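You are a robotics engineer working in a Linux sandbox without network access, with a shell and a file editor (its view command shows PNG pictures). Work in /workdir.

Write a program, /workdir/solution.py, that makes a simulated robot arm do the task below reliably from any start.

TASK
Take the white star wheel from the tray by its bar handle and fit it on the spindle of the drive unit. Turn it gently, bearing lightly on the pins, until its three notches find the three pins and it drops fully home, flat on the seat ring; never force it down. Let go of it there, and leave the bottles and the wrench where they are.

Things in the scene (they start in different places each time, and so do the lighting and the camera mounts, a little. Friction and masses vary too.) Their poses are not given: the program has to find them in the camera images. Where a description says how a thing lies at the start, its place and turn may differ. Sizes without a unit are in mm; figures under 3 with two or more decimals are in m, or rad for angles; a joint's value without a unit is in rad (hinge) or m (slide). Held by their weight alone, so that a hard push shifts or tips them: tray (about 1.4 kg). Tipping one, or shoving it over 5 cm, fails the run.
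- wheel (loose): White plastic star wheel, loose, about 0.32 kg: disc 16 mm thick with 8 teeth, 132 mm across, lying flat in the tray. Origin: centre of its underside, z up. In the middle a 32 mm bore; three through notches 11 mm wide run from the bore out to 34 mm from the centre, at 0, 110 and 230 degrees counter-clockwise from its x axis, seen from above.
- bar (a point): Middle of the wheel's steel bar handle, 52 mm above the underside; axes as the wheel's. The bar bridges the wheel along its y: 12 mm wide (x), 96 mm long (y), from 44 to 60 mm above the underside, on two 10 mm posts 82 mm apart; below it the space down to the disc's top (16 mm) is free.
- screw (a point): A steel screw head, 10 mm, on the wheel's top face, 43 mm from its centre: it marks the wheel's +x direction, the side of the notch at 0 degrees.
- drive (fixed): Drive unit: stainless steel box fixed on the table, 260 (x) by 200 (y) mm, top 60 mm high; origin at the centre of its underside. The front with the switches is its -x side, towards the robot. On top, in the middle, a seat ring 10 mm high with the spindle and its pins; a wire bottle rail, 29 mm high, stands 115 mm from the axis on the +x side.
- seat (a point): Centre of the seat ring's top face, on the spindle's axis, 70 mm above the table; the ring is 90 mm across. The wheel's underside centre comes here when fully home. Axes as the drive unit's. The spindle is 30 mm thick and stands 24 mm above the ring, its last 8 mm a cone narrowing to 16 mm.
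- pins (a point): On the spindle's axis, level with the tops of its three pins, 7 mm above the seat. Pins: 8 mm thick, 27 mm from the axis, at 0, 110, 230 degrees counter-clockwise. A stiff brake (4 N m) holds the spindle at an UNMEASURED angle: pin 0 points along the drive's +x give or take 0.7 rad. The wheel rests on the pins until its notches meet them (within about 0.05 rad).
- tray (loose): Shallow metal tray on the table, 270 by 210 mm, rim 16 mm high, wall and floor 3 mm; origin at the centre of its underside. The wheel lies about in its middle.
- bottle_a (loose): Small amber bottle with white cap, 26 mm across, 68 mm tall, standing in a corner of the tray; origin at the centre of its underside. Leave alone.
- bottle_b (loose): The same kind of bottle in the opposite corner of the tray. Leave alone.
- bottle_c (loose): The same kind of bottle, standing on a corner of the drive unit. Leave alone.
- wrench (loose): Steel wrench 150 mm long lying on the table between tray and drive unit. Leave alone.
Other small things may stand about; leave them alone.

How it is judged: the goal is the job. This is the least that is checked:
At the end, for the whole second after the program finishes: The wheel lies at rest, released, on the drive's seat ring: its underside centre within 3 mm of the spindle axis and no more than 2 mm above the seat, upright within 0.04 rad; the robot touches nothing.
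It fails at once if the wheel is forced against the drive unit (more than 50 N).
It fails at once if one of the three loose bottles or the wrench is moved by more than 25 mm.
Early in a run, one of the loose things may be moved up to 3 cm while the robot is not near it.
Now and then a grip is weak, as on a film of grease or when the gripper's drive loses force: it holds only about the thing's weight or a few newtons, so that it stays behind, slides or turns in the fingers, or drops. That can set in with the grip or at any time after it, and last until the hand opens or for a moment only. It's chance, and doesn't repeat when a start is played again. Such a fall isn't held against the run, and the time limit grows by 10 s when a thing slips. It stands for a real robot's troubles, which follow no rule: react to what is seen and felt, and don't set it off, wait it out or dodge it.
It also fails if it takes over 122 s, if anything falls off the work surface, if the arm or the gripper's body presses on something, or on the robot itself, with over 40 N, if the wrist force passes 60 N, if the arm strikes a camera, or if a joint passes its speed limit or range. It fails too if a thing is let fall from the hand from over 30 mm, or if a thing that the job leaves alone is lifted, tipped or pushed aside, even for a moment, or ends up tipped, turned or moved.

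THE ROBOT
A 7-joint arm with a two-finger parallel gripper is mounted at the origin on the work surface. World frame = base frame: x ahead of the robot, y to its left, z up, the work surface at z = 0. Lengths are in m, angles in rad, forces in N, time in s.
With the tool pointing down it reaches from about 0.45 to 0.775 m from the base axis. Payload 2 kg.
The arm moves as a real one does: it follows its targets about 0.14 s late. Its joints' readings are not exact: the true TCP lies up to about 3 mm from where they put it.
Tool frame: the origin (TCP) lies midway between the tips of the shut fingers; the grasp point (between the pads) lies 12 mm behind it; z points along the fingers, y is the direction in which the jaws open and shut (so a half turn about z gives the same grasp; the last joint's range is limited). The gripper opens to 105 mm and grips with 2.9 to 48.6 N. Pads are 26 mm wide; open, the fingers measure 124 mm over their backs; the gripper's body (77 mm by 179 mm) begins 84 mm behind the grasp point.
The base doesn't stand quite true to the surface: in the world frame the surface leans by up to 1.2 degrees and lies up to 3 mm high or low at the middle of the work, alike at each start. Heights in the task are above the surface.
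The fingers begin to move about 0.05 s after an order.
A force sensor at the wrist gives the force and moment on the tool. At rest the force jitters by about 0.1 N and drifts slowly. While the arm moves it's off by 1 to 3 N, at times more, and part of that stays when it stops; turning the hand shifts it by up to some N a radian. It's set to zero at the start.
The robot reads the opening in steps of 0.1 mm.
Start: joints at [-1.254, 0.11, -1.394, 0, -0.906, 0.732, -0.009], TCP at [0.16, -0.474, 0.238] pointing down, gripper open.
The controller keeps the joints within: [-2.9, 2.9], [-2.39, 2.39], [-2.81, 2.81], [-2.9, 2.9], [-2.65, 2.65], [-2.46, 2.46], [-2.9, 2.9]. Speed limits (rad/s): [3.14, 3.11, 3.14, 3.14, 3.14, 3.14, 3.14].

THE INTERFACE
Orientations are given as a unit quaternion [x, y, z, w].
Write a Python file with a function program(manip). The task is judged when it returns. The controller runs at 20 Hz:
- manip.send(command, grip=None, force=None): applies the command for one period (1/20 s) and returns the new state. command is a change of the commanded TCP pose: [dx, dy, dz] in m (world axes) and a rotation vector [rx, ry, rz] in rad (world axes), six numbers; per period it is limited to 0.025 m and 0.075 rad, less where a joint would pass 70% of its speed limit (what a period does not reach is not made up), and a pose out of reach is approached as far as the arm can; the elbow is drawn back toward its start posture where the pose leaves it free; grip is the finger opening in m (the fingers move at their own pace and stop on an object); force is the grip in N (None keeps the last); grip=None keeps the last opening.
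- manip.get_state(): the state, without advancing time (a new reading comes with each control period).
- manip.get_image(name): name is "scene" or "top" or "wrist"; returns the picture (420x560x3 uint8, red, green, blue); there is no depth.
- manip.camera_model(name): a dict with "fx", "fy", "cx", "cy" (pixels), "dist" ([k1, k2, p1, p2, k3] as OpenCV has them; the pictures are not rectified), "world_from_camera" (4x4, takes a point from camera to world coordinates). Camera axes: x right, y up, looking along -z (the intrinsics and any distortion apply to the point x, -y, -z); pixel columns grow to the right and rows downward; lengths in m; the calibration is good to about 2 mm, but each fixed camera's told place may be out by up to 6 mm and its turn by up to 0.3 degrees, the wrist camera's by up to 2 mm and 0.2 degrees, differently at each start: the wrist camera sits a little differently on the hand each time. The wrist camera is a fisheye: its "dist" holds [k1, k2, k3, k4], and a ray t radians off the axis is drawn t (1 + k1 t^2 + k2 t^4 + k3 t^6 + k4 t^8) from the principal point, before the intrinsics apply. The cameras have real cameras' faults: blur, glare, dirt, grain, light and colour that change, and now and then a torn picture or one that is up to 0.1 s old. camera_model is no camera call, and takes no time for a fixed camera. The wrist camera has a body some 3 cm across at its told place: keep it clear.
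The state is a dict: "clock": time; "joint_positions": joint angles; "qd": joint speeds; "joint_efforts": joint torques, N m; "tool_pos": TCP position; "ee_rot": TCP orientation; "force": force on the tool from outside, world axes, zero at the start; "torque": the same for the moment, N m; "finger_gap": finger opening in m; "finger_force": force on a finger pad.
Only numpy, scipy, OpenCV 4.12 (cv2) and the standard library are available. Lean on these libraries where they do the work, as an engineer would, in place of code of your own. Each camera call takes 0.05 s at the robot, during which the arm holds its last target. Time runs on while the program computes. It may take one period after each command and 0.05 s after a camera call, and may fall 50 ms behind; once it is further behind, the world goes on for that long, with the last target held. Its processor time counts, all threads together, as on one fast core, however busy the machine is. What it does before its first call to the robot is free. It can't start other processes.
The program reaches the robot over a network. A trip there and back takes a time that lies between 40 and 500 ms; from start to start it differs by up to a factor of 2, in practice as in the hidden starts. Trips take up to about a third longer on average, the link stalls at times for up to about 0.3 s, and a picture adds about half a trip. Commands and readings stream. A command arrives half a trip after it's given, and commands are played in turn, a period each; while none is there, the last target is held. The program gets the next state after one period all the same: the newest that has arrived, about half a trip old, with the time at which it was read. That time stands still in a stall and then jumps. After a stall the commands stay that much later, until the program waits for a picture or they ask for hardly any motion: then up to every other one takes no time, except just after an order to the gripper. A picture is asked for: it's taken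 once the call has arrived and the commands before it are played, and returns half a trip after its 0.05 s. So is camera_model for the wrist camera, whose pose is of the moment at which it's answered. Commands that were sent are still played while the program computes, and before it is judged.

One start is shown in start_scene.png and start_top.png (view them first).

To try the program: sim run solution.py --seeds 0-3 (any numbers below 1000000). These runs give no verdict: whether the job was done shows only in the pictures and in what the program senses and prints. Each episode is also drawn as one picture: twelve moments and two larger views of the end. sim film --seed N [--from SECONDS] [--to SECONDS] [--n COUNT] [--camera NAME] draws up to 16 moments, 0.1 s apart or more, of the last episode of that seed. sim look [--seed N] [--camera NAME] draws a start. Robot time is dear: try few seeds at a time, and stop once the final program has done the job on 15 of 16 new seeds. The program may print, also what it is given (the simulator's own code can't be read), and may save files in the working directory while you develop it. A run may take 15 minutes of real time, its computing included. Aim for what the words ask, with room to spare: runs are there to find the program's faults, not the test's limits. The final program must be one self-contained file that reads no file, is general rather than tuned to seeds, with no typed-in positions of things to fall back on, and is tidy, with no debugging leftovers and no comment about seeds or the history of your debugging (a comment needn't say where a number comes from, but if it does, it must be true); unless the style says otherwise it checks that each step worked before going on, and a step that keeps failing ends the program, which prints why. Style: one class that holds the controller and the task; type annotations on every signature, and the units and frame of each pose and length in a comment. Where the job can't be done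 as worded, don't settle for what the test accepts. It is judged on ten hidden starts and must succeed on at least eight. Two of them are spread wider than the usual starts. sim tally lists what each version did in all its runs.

View /workdir/start_scene.png

View /workdir/start_top.png

```bash
cd /workdir; ls -la; sim --help; sim run --help; sim look --help; sim film --help; nproc; python3 -c "import cv2,scipy,numpy;print(cv2.__version__,scipy.__version__,numpy.__version__)"
```

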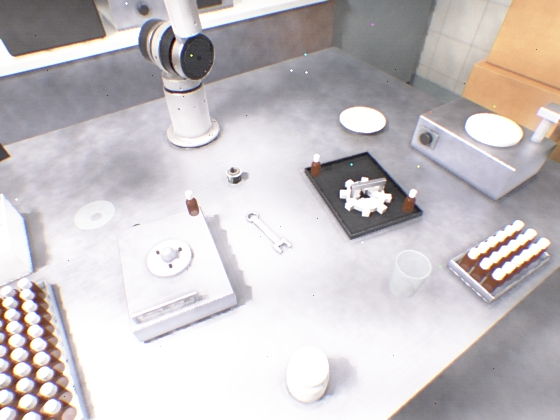

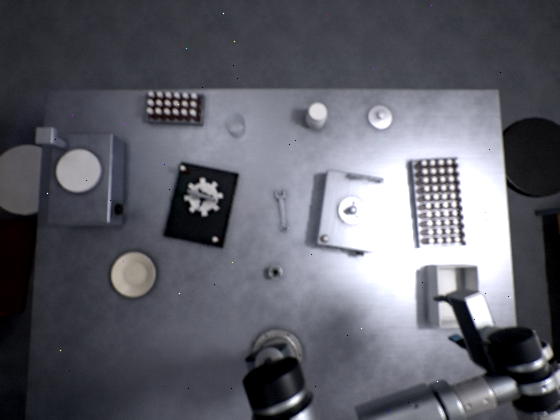

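```text
total 580
drwxr-xr-x  3 agent agent   4096 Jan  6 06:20 .
drwxr-xr-x 23 root  root    4096 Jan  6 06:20 ..
drwxr-xr-x  2 agent agent   4096 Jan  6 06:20 pics
-rw-r--r--  1 agent agent 284525 Jan  1  1970 start_scene.png
-rw-r--r--  1 agent agent 293891 Jan  1  1970 start_top.png
usage: sim [-h] {run,look,film,tally} ...

positional arguments:
  {run,look,film,tally}

options:
  -h, --help            show this help message and exit
usage: sim run [-h] [--seeds SEEDS] [--film] program

positional arguments:
  program

options:
  -h, --help     show this help message and exit
  --seeds SEEDS
  --film
usage: sim look [-h] [--seed SEED] [--camera CAMERA]

options:
  -h, --help       show this help message and exit
  --seed SEED
  --camera CAMERA
usage: sim film [-h] [--seed SEED] [--from START] [--to STOP] [--n N]
                [--camera CAMERA]

options:
  -h, --help       show this help message and exit
  --seed SEED
  --from START
  --to STOP
  --n N
  --camera CAMERA
4
4.12.0 1.16.1 2.3.5
```

```bash
cd /workdir; sim look --seed 1 --camera wrist; sim look --seed 1 --camera top; sim look --seed 2; ls pics; sim tally
```

```text
picture: /workdir/pics/look_1.png
picture: /workdir/pics/look_2.png
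picture: /workdir/pics/look_3.png
look_1.png
look_2.png
look_3.png
no runs yet
```

View /workdir/pics/look_1.png

View /workdir/pics/look_2.png

View /workdir/pics/look_3.png

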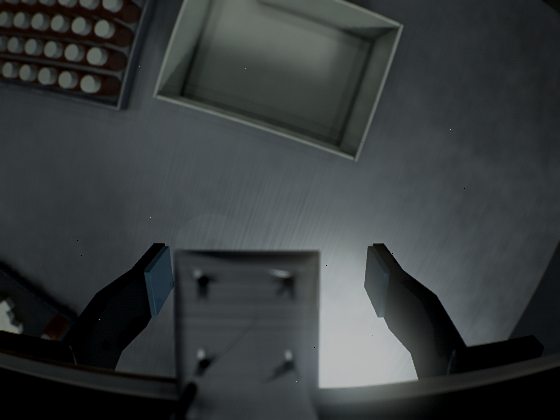

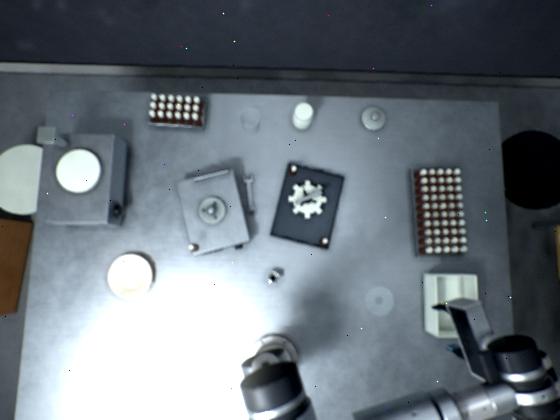

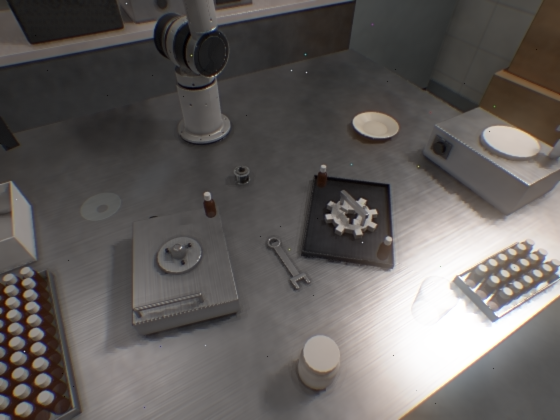

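```bash
cd /workdir; mkdir -p data; cat > grab.py <<'E'
import numpy as np, pickle, time, os, glob
def program(manip):
    d={'state':manip.get_state()}
    for n in ('top','scene','wrist'):
        d[n+'_m']=manip.camera_model(n)
        d[n]=[manip.get_image(n) for _ in range(3 if n!='wrist' else 1)]
    ts=[]
    for i in range(6):
        ts.append(round(manip.send([0]*6)['clock'],3))
    k=len(glob.glob('/workdir/data/g*.pkl'))
    name='/workdir/data/g%d_%d.pkl'%(k,os.getpid())
    pickle.dump(d,open(name,'wb'))
    np.set_printoptions(precision=4,suppress=True)
    print(name,ts)
    if k<1:
        print(d['state'])
        for n in ('top','scene','wrist'): print(n,d[n+'_m'])
E
sim run grab.py --seeds 0-11; ls data pics
```

```text
seed 0: ran (5.06 s)
  peaks (forces smoothed over 0.04 s; joint_speed as a share of its limit): {'wrist_N': 0.02, 'joint_speed': 0.0}
  printed:
    /workdir/data/g3_1076.pkl [3.242, 3.292, 3.342, 3.367, 3.417, 3.483]
seed 1: ran (4.86 s)
  peaks (forces smoothed over 0.04 s; joint_speed as a share of its limit): {'wrist_N': 0.02, 'joint_speed': 0.0}
  printed:
    /workdir/data/g1_1078.pkl [3.05, 3.117, 3.167, 3.225, 3.275, 3.325]
seed 2: ran (4.55 s)
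  peaks (forces smoothed over 0.04 s; joint_speed as a share of its limit): {'wrist_N': 0.02, 'joint_speed': 0.0}
  printed:
    /workdir/data/g0_1079.pkl [2.775, 2.825, 2.883, 2.933, 2.967, 2.992]
    {'clock': 0.0, 'joint_positions': array([-1.2539,  0.1107, -1.3946,  0.0001, -0.9061,  0.7317, -0.0089]), 'qd': array([ 0.0004,  0.0002,  0.0004, -0.0003,  0.0003,  0.0003,  0.0003]), 'joint_efforts': array([ -0.3148, -21.2446,  17.5906,  -0.5931,   1.4505,   0.0051,
            -0.0014]), 'tool_pos': array([ 0.16  , -0.4734,  0.2379]), 'ee_rot': array([ 0.5831,  0.8124,  0.0005, -0.0006]), 'force': array([0., 0., 0.]), 'torque': array([ 0.001 ,  0.0053, -0.0029]), 'finger_force': 0.0, 'finger_gap': 0.105181}
    top {'fx': 341.8625, 'fy': 341.38124999999997, 'cx': 283.56, 'cy': 212.11625, 'dist': array([-0.0551,  0.0623, -0.0006,  0.0009, -0.0206]), 'world_from_camera': array([[ 0.0029,  0.9911, -0.1333,  0.3347],
           [-0.9996, -0.001 , -0.0289, -0.0214],
           [-0.0287,  0.1333,  0.9907,  1.202 ],
           [ 0.    ,  0.    ,  0.    ,  1.    ]])}
    scene {'fx': 342.6325, 'fy': 342.23875, 'cx': 279.8675, 'cy': 208.63375, 'dist': array([-0.0539,  0.0591, -0.0008,  0.0007, -0.0192]), 'world_from_camera': array([[ 0.4999, -0.6502,  0.5721,  0.942 ],
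           [ 0.8659,  0.3604, -0.347 , -0.2686],
           [ 0.0195,  0.6688,  0.7432,  0.6644],
           [ 0.    ,  0.    ,  0.    ,  1.    ]])}
    wrist {'fx': 366.8875, 'fy': 366.625, 'cx': 279.5, 'cy': 209.5, 'dist': array([-0.012,  0.   ,  0.   ,  0.   ]), 'world_from_camera': array([[-0.9476,  0.3075,  0.0861,  0.1816],
           [-0.3193, -0.9123, -0.2565, -0.5497],
           [-0.0003, -0.2706,  0.9627,  0.4151],
           [ 0.    ,  0.    ,  0.    ,  1.    ]])}
seed 3: ran (5.37 s)
  peaks (forces smoothed over 0.04 s; joint_speed as a share of its limit): {'wrist_N': 0.02, 'joint_speed': 0.0}
  printed:
    /workdir/data/g2_1081.pkl [3.5, 3.55, 3.6, 3.65, 3.717, 3.758]
seed 4: ran (5.03 s)
  peaks (forces smoothed over 0.04 s; joint_speed as a share of its limit): {'wrist_N': 0.02, 'joint_speed': 0.0}
  printed:
    /workdir/data/g4_2611.pkl [3.2, 3.225, 3.275, 3.35, 3.367, 3.417]
seed 5: ran (4.53 s)
  peaks (forces smoothed over 0.04 s; joint_speed as a share of its limit): {'wrist_N': 0.02, 'joint_speed': 0.0}
  printed:
    /workdir/data/g5_2614.pkl [2.75, 2.783, 2.858, 2.9, 2.958, 3.017]
seed 6: ran (4.2 s)
  peaks (forces smoothed over 0.04 s; joint_speed as a share of its limit): {'wrist_N': 0.02, 'joint_speed': 0.0}
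  printed:
    /workdir/data/g7_2617.pkl [2.442, 2.5, 2.55, 2.6, 2.65, 2.7]
seed 7: ran (4.47 s)
  peaks (forces smoothed over 0.04 s; joint_speed as a share of its limit): {'wrist_N': 0.02, 'joint_speed': 0.0}
  printed:
    /workdir/data/g6_2620.pkl [2.675, 2.717, 2.783, 2.825, 2.883, 2.933]
seed 8: ran (5.37 s)
  peaks (forces smoothed over 0.04 s; joint_speed as a share of its limit): {'wrist_N': 0.02, 'joint_speed': 0.0}
  printed:
    /workdir/data/g9_4094.pkl [3.517, 3.6, 3.633, 3.7, 3.75, 3.758]
seed 9: ran (5.09 s)
  peaks (forces smoothed over 0.04 s; joint_speed as a share of its limit): {'wrist_N': 0.02, 'joint_speed': 0.0}
  printed:
    /workdir/data/g8_4097.pkl [3.283, 3.333, 3.375, 3.433, 3.483, 3.517]
seed 10: ran (5.35 s)
  peaks (forces smoothed over 0.04 s; joint_speed as a share of its limit): {'wrist_N': 0.02, 'joint_speed': 0.0}
  printed:
    /workdir/data/g11_4100.pkl [3.508, 3.558, 3.608, 3.658, 3.708, 3.758]
seed 11: ran (4.49 s)
  peaks (forces smoothed over 0.04 s; joint_speed as a share of its limit): {'wrist_N': 0.02, 'joint_speed': 0.0}
  printed:
    /workdir/data/g10_4103.pkl [2.717, 2.775, 2.825, 2.875, 2.942, 2.983]
seed 0 drawn, picture: /workdir/pics/film_12_0.png
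seed 1 drawn, picture: /workdir/pics/film_12_1.png
seed 2 drawn, picture: /workdir/pics/film_12_2.png
seed 3 drawn, picture: /workdir/pics/film_12_3.png
seed 4 drawn, picture: /workdir/pics/film_12_4.png
seed 5 drawn, picture: /workdir/pics/film_12_5.png
seed 6 drawn, picture: /workdir/pics/film_12_6.png
seed 7 drawn, picture: /workdir/pics/film_12_7.png
seed 8 drawn, picture: /workdir/pics/film_12_8.png
seed 9 drawn, picture: /workdir/pics/film_12_9.png
seed 10 drawn, picture: /workdir/pics/film_12_10.png
seed 11 drawn, picture: /workdir/pics/film_12_11.png
12 run
data:
g0_1079.pkl
g10_4103.pkl
g11_4100.pkl
g1_1078.pkl
g2_1081.pkl
g3_1076.pkl
g4_2611.pkl
g5_2614.pkl
g6_2620.pkl
g7_2617.pkl
g8_4097.pkl
g9_4094.pkl

pics:
film_12_0.png
film_12_1.png
film_12_10.png
film_12_11.png
film_12_2.png
film_12_3.png
film_12_4.png
film_12_5.png
film_12_6.png
film_12_7.png
film_12_8.png
film_12_9.png
look_1.png
look_2.png
look_3.png
```

```bash
cd /workdir; cat > lib0.py <<'E'
import numpy as np, cv2, pickle, glob
def proj(m,P,fish=False):
    T=m['world_from_camera']; c=(P-T[:3,3])@T[:3,:3]; c=c*[1,-1,-1]
    d=m['dist']
    if len(d)==4:
        r=np.hypot(c[...,0],c[...,1]); t=np.arctan2(r,c[...,2]); t2=t*t
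        s=t*(1+t2*(d[0]+t2*(d[1]+t2*(d[2]+t2*d[3]))))/np.maximum(r,1e-9)
        x=c[...,0]*s;y=c[...,1]*s
    else:
        a=c[...,0]/c[...,2];b=c[...,1]/c[...,2];r2=a*a+b*b
        k=1+r2*(d[0]+r2*(d[1]+r2*d[4]))
        x=a*k+2*d[2]*a*b+d[3]*(r2+2*a*a);y=b*k+d[2]*(r2+2*b*b)+2*d[3]*a*b
    return np.stack([m['fx']*x+m['cx'],m['fy']*y+m['cy']],-1)
def rect(img,m,x0,x1,y0,y1,z,res):
    X,Y=np.meshgrid(np.arange(x1,x0,-res),np.arange(y1,y0,-res),indexing='ij')
    uv=proj(m,np.stack([X,Y,np.full_like(X,z)],-1)).astype('f4')
    return cv2.remap(img,uv[...,0],uv[...,1],cv2.INTER_CUBIC)
E
cat > v.py <<'E'
from lib0 import *
fs=sorted(glob.glob('data/g*.pkl'),key=lambda f:int(f[6:].split('_')[0]))
for cam in('top','scene'):
  ims=[]
  for f in fs:
    d=pickle.load(open(f,'rb'))
    ims.append(rect(np.median(d[cam],0).astype('u1'),d[cam+'_m'],.25,.85,-.5,.5,.05,.002))
  cv2.imwrite('pics/%s.png'%cam,np.vstack([np.hstack(ims[i:i+3]) for i in range(0,12,3)])[...,::-1])
cv2.imwrite('pics/wrist.png',np.vstack([np.hstack([pickle.load(open(f,'rb'))['wrist'][0] for f in fs[i:i+3]]) for i in range(0,6,3)])[...,::-1])
from scipy.spatial.transform import Rotation as R
np.set_printoptions(precision=4,suppress=True)
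for f in fs[:5]:
    d=pickle.load(open(f,'rb'));s=d['state'];T=np.eye(4);T[:3,:3]=R.from_quat(s['ee_rot']).as_matrix();T[:3,3]=s['tool_pos']
    print(np.linalg.inv(T)@d['wrist_m']['world_from_camera'], d['scene_m']['world_from_camera'][:3,3],d['top_m']['world_from_camera'][:3,3])
E
python3 v.py
```

View /workdir/pics/top.png

View /workdir/pics/scene.png

View /workdir/pics/wrist.png

View /workdir/pics/film_12_0.png

```text
[[ 0.0008 -0.9631 -0.2692 -0.079 ]
 [-1.     -0.0007 -0.0004 -0.0039]
 [ 0.0002  0.2692 -0.9631 -0.1773]
 [ 0.      0.      0.      1.    ]] [ 0.942  -0.2686  0.6644] [ 0.3347 -0.0214  1.202 ]
[[ 0.0008 -0.9631 -0.2692 -0.079 ]
 [-1.     -0.0007 -0.0004 -0.0039]
 [ 0.0002  0.2692 -0.9631 -0.1773]
 [ 0.      0.      0.      1.    ]] [ 0.9535 -0.2741  0.6705] [0.3369 0.0072 1.2007]
[[ 0.0008 -0.9631 -0.2692 -0.079 ]
 [-1.     -0.0007 -0.0004 -0.0039]
 [ 0.0002  0.2692 -0.9631 -0.1773]
 [ 0.      0.      0.      1.    ]] [ 0.959  -0.2688  0.6653] [ 0.363  -0.0249  1.2354]
[[ 0.0008 -0.9631 -0.2692 -0.079 ]
 [-1.     -0.0007 -0.0004 -0.0039]
 [ 0.0002  0.2692 -0.9631 -0.1773]
 [ 0.      0.      0.      1.    ]] [ 0.9693 -0.2948  0.6704] [ 0.3372 -0.0134  1.2189]
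[[ 0.0008 -0.9631 -0.2692 -0.079 ]
 [-1.     -0.0007 -0.0004 -0.0039]
 [ 0.0002  0.2692 -0.9631 -0.1773]
 [ 0.      0.      0.      1.    ]] [ 0.9825 -0.2782  0.66  ] [ 0.3531 -0.0219  1.2249]
```

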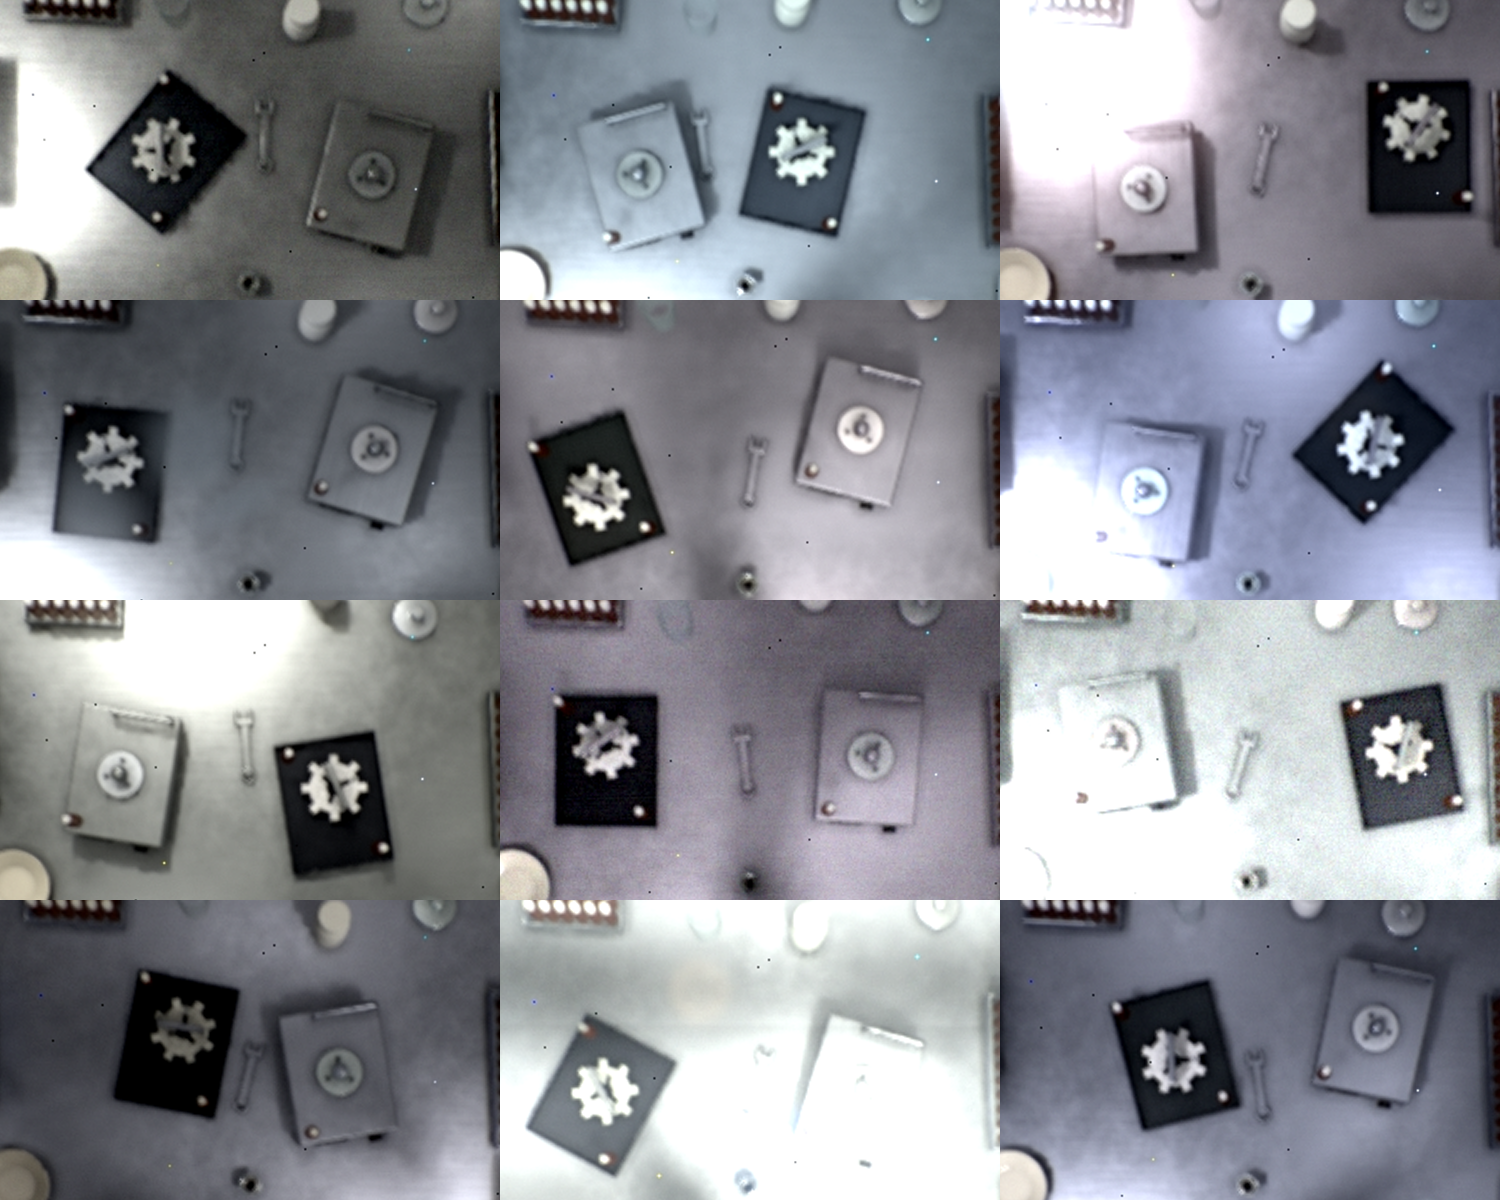

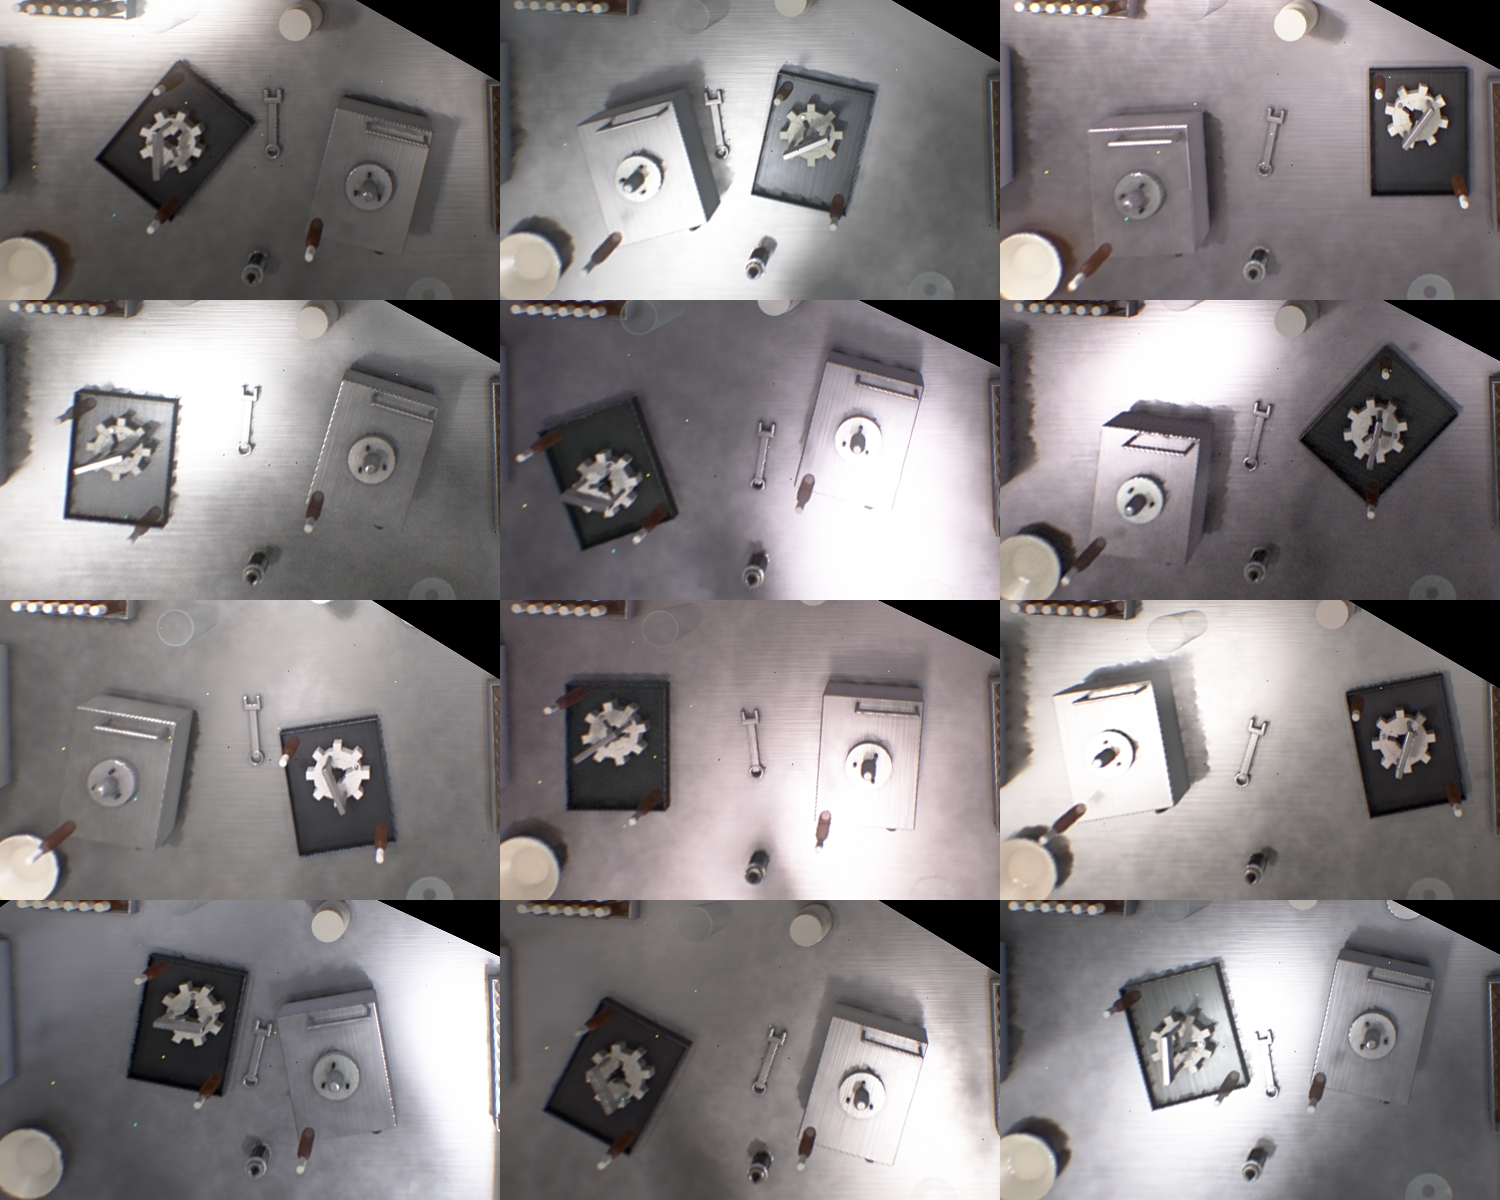

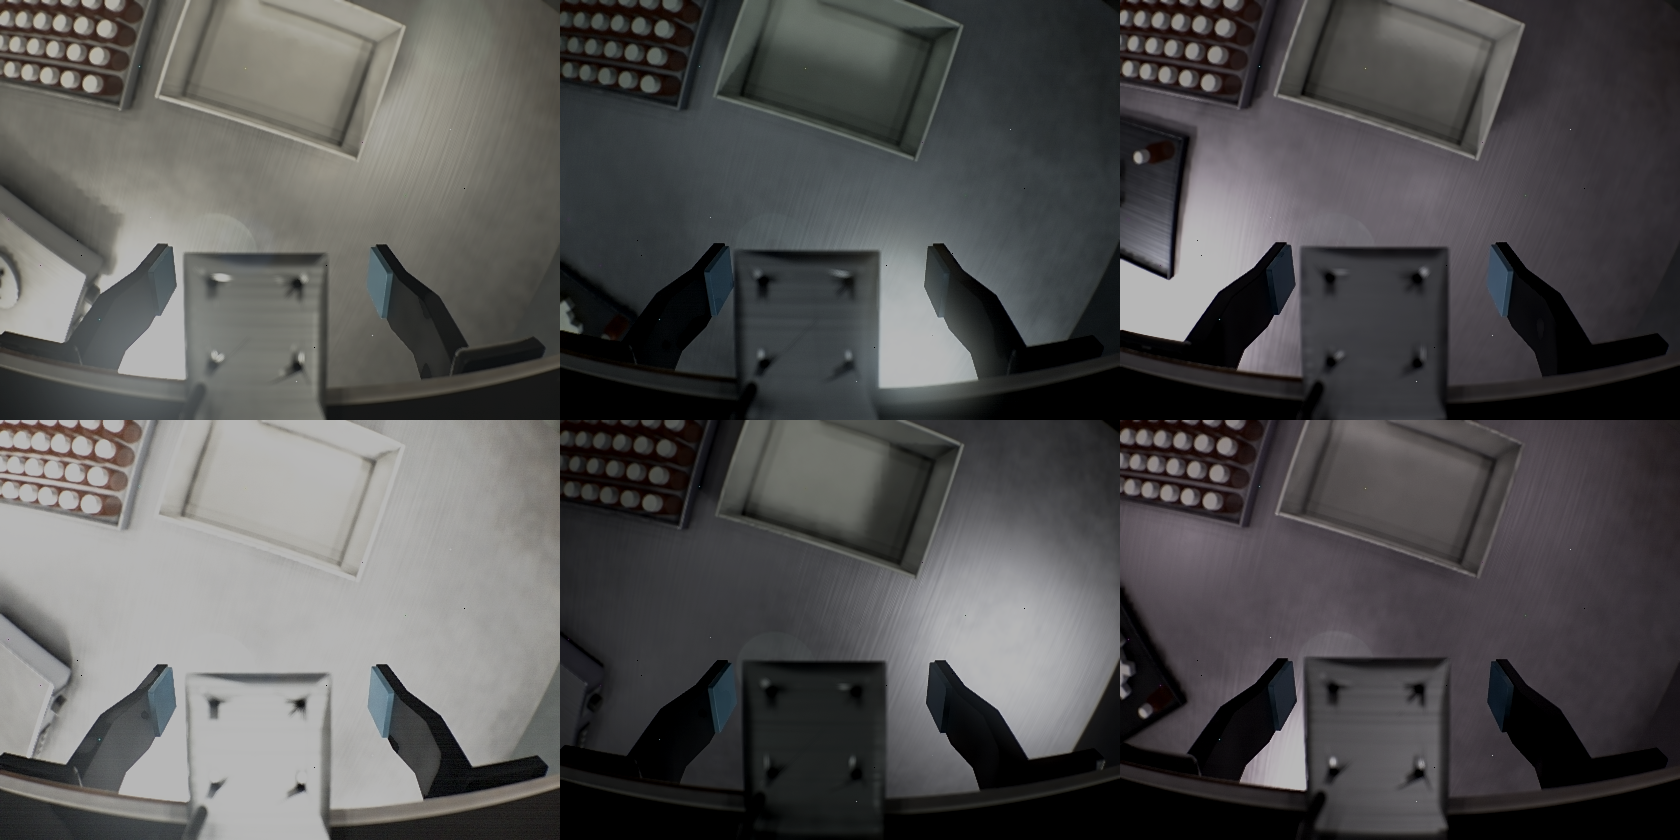

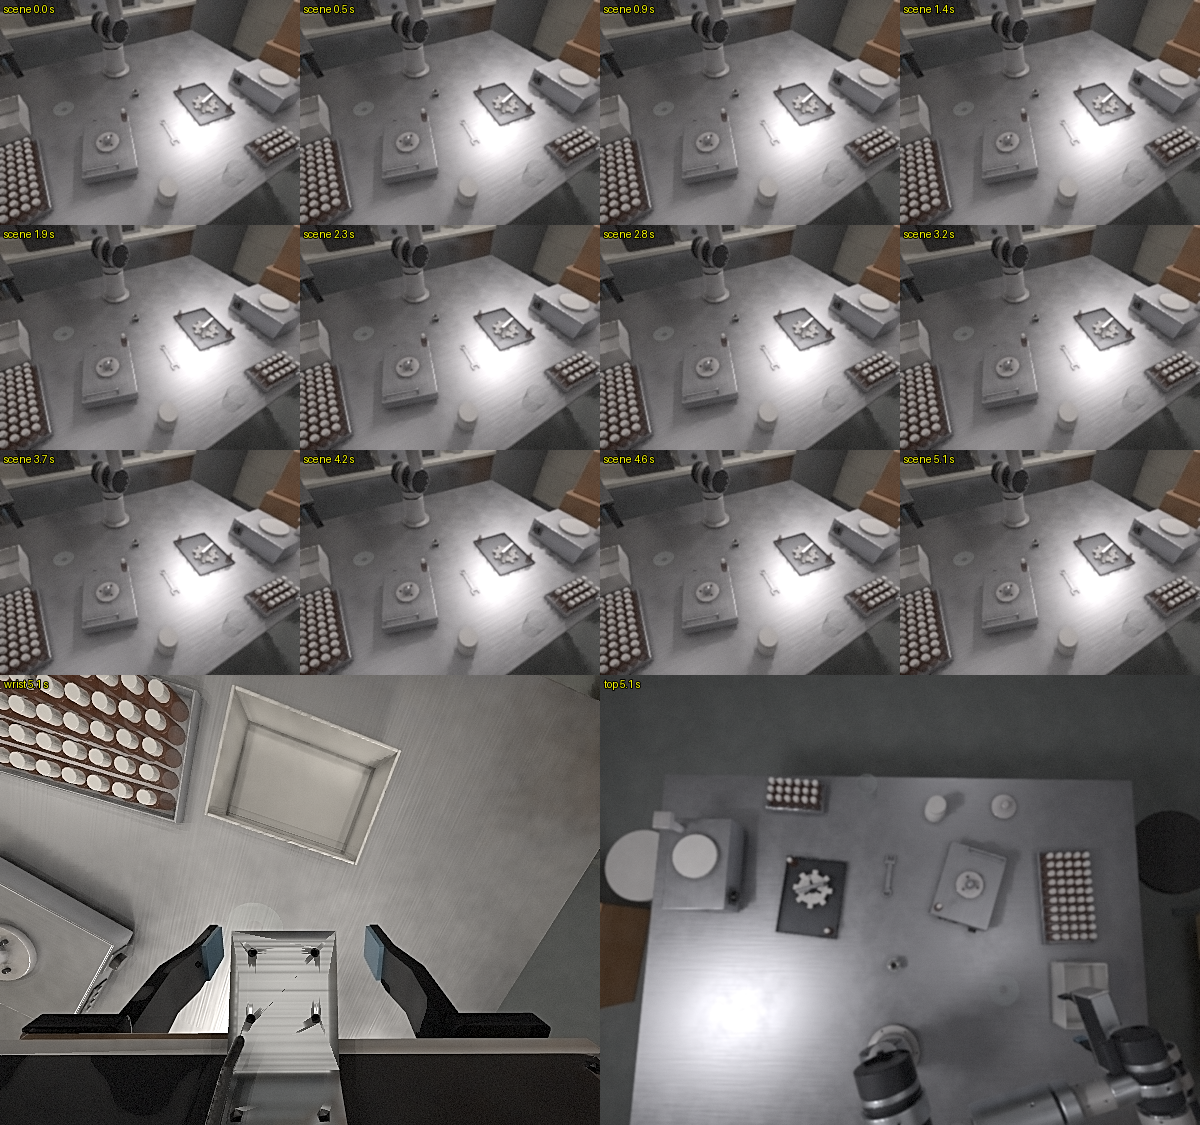

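```bash
cd /workdir; cat > coarse.py <<'E'
from lib0 import *
import time
def field(img):
    g=cv2.GaussianBlur(np.log(img.astype('f4').mean(2)+20),(0,0),1.0)
    gx=cv2.Sobel(g,cv2.CV_32F,0,1)/8; gy=cv2.Sobel(g,cv2.CV_32F,1,0)/8
    n=gx*gx+gy*gy+0.012**2
    return np.dstack([(gx*gx-gy*gy)/n,2*gx*gy/n])
def match(F,pts,nrm,res):
    k=int(np.abs(pts).max()/res)+2
    T=np.zeros((2*k+1,2*k+1,2),'f4'); ij=np.rint(-pts/res).astype(int)+k
    np.add.at(T,(ij[:,0],ij[:,1]),np.stack([np.cos(2*nrm),np.sin(2*nrm)],1)/len(pts))
    return sum(cv2.filter2D(F[...,c],-1,T[...,c],borderType=cv2.BORDER_CONSTANT) for c in (0,1))
def circ(r,n):
    a=np.arange(n)*2*np.pi/n; return r*np.stack([np.cos(a),np.sin(a)],1),a
def teeth(yaw):
    P=[];N=[]
    for k in range(8):
        a=yaw+k*np.pi/4;c,s=np.cos(a),np.sin(a)
        for x,y,n in [(.066,-.004,0),(.066,0,0),(.066,.004,0),(.056,.009,1.57),(.061,.009,1.57),(.056,-.009,1.57),(.061,-.009,1.57)]+[(.05*np.cos(t),.05*np.sin(t),t) for t in (.3,.39,.48)]:
            P.append([c*x-s*y,s*x+c*y]);N.append(a+n)
    return np.array(P),np.array(N)
res=.0025
def find(d):
    out=[]
    for z,tm in ((.019,[teeth(a) for a in np.arange(6)*np.pi/24]),(.07,[circ(.045,100)])):
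        S=0
        for cam in ('top','scene'):
            F=field(rect(cv2.medianBlur(d[cam][0],3),d[cam+'_m'],.25,.9,-.55,.55,z,res))
            s=np.max([match(F,*t,res) for t in tm],0)
            S=S+cv2.GaussianBlur(cv2.dilate(s,np.ones((5,5))),(0,0),1)/2
        c=[]
        for _ in range(2):
            i,j=np.unravel_index(S.argmax(),S.shape);c.append((.9-i*res,.55-j*res,S[i,j]));cv2.circle(S,(int(j),int(i)),20,-1,-1)
        out.append(np.array(c))
    return out
if __name__=='__main__':
  for f in sorted(glob.glob('data/g*.pkl'),key=lambda f:int(f[6:].split('_')[0])):
    t=time.time();w,r=find(pickle.load(open(f,'rb')));print(w.round(3).ravel(),r.round(3).ravel(),round(time.time()-t,2))
E
python3 coarse.py
```

```text
[0.552 0.18  0.752 0.575 0.105 0.244] [ 0.495 -0.237  0.949  0.815 -0.097  0.587] 0.15
[ 0.558 -0.11   0.727  0.61  -0.17   0.238] [ 0.505  0.213  0.738  0.848 -0.095  0.542] 0.15
[ 0.6   -0.338  0.828  0.643 -0.408  0.223] [ 0.475  0.21   0.847  0.818 -0.09   0.537] 0.15
[0.532 0.29  0.706 0.838 0.41  0.239] [ 0.545 -0.242  0.972  0.82  -0.365  0.475] 0.15
[0.458 0.318 0.731 0.842 0.363 0.255] [ 0.585 -0.218  0.765  0.855 -0.068  0.596] 0.15
[ 0.568 -0.247  0.741  0.83   0.348  0.261] [ 0.468  0.208  0.874  0.812 -0.1    0.459] 0.15
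[ 0.48  -0.17   0.752  0.88   0.358  0.253] [ 0.5    0.258  0.951  0.53  -0.198  0.434] 0.15
[0.565 0.298 0.658 0.845 0.363 0.251] [ 0.535 -0.237  0.709  0.875 -0.14   0.385] 0.15
[ 0.552 -0.305  0.816  0.602 -0.265  0.267] [ 0.838 -0.155  0.483  0.828 -0.322  0.47 ] 0.15
[0.6   0.138 0.779 0.635 0.183 0.236] [ 0.51  -0.175  0.936  0.79  -0.155  0.479] 0.15
[0.473 0.295 0.572 0.838 0.395 0.22 ] [ 0.798 -0.122  0.377  0.508  0.193  0.345] 0.14
[0.538 0.16  0.63  0.483 0.118 0.238] [ 0.59  -0.245  0.95   0.812 -0.298  0.499] 0.15
```

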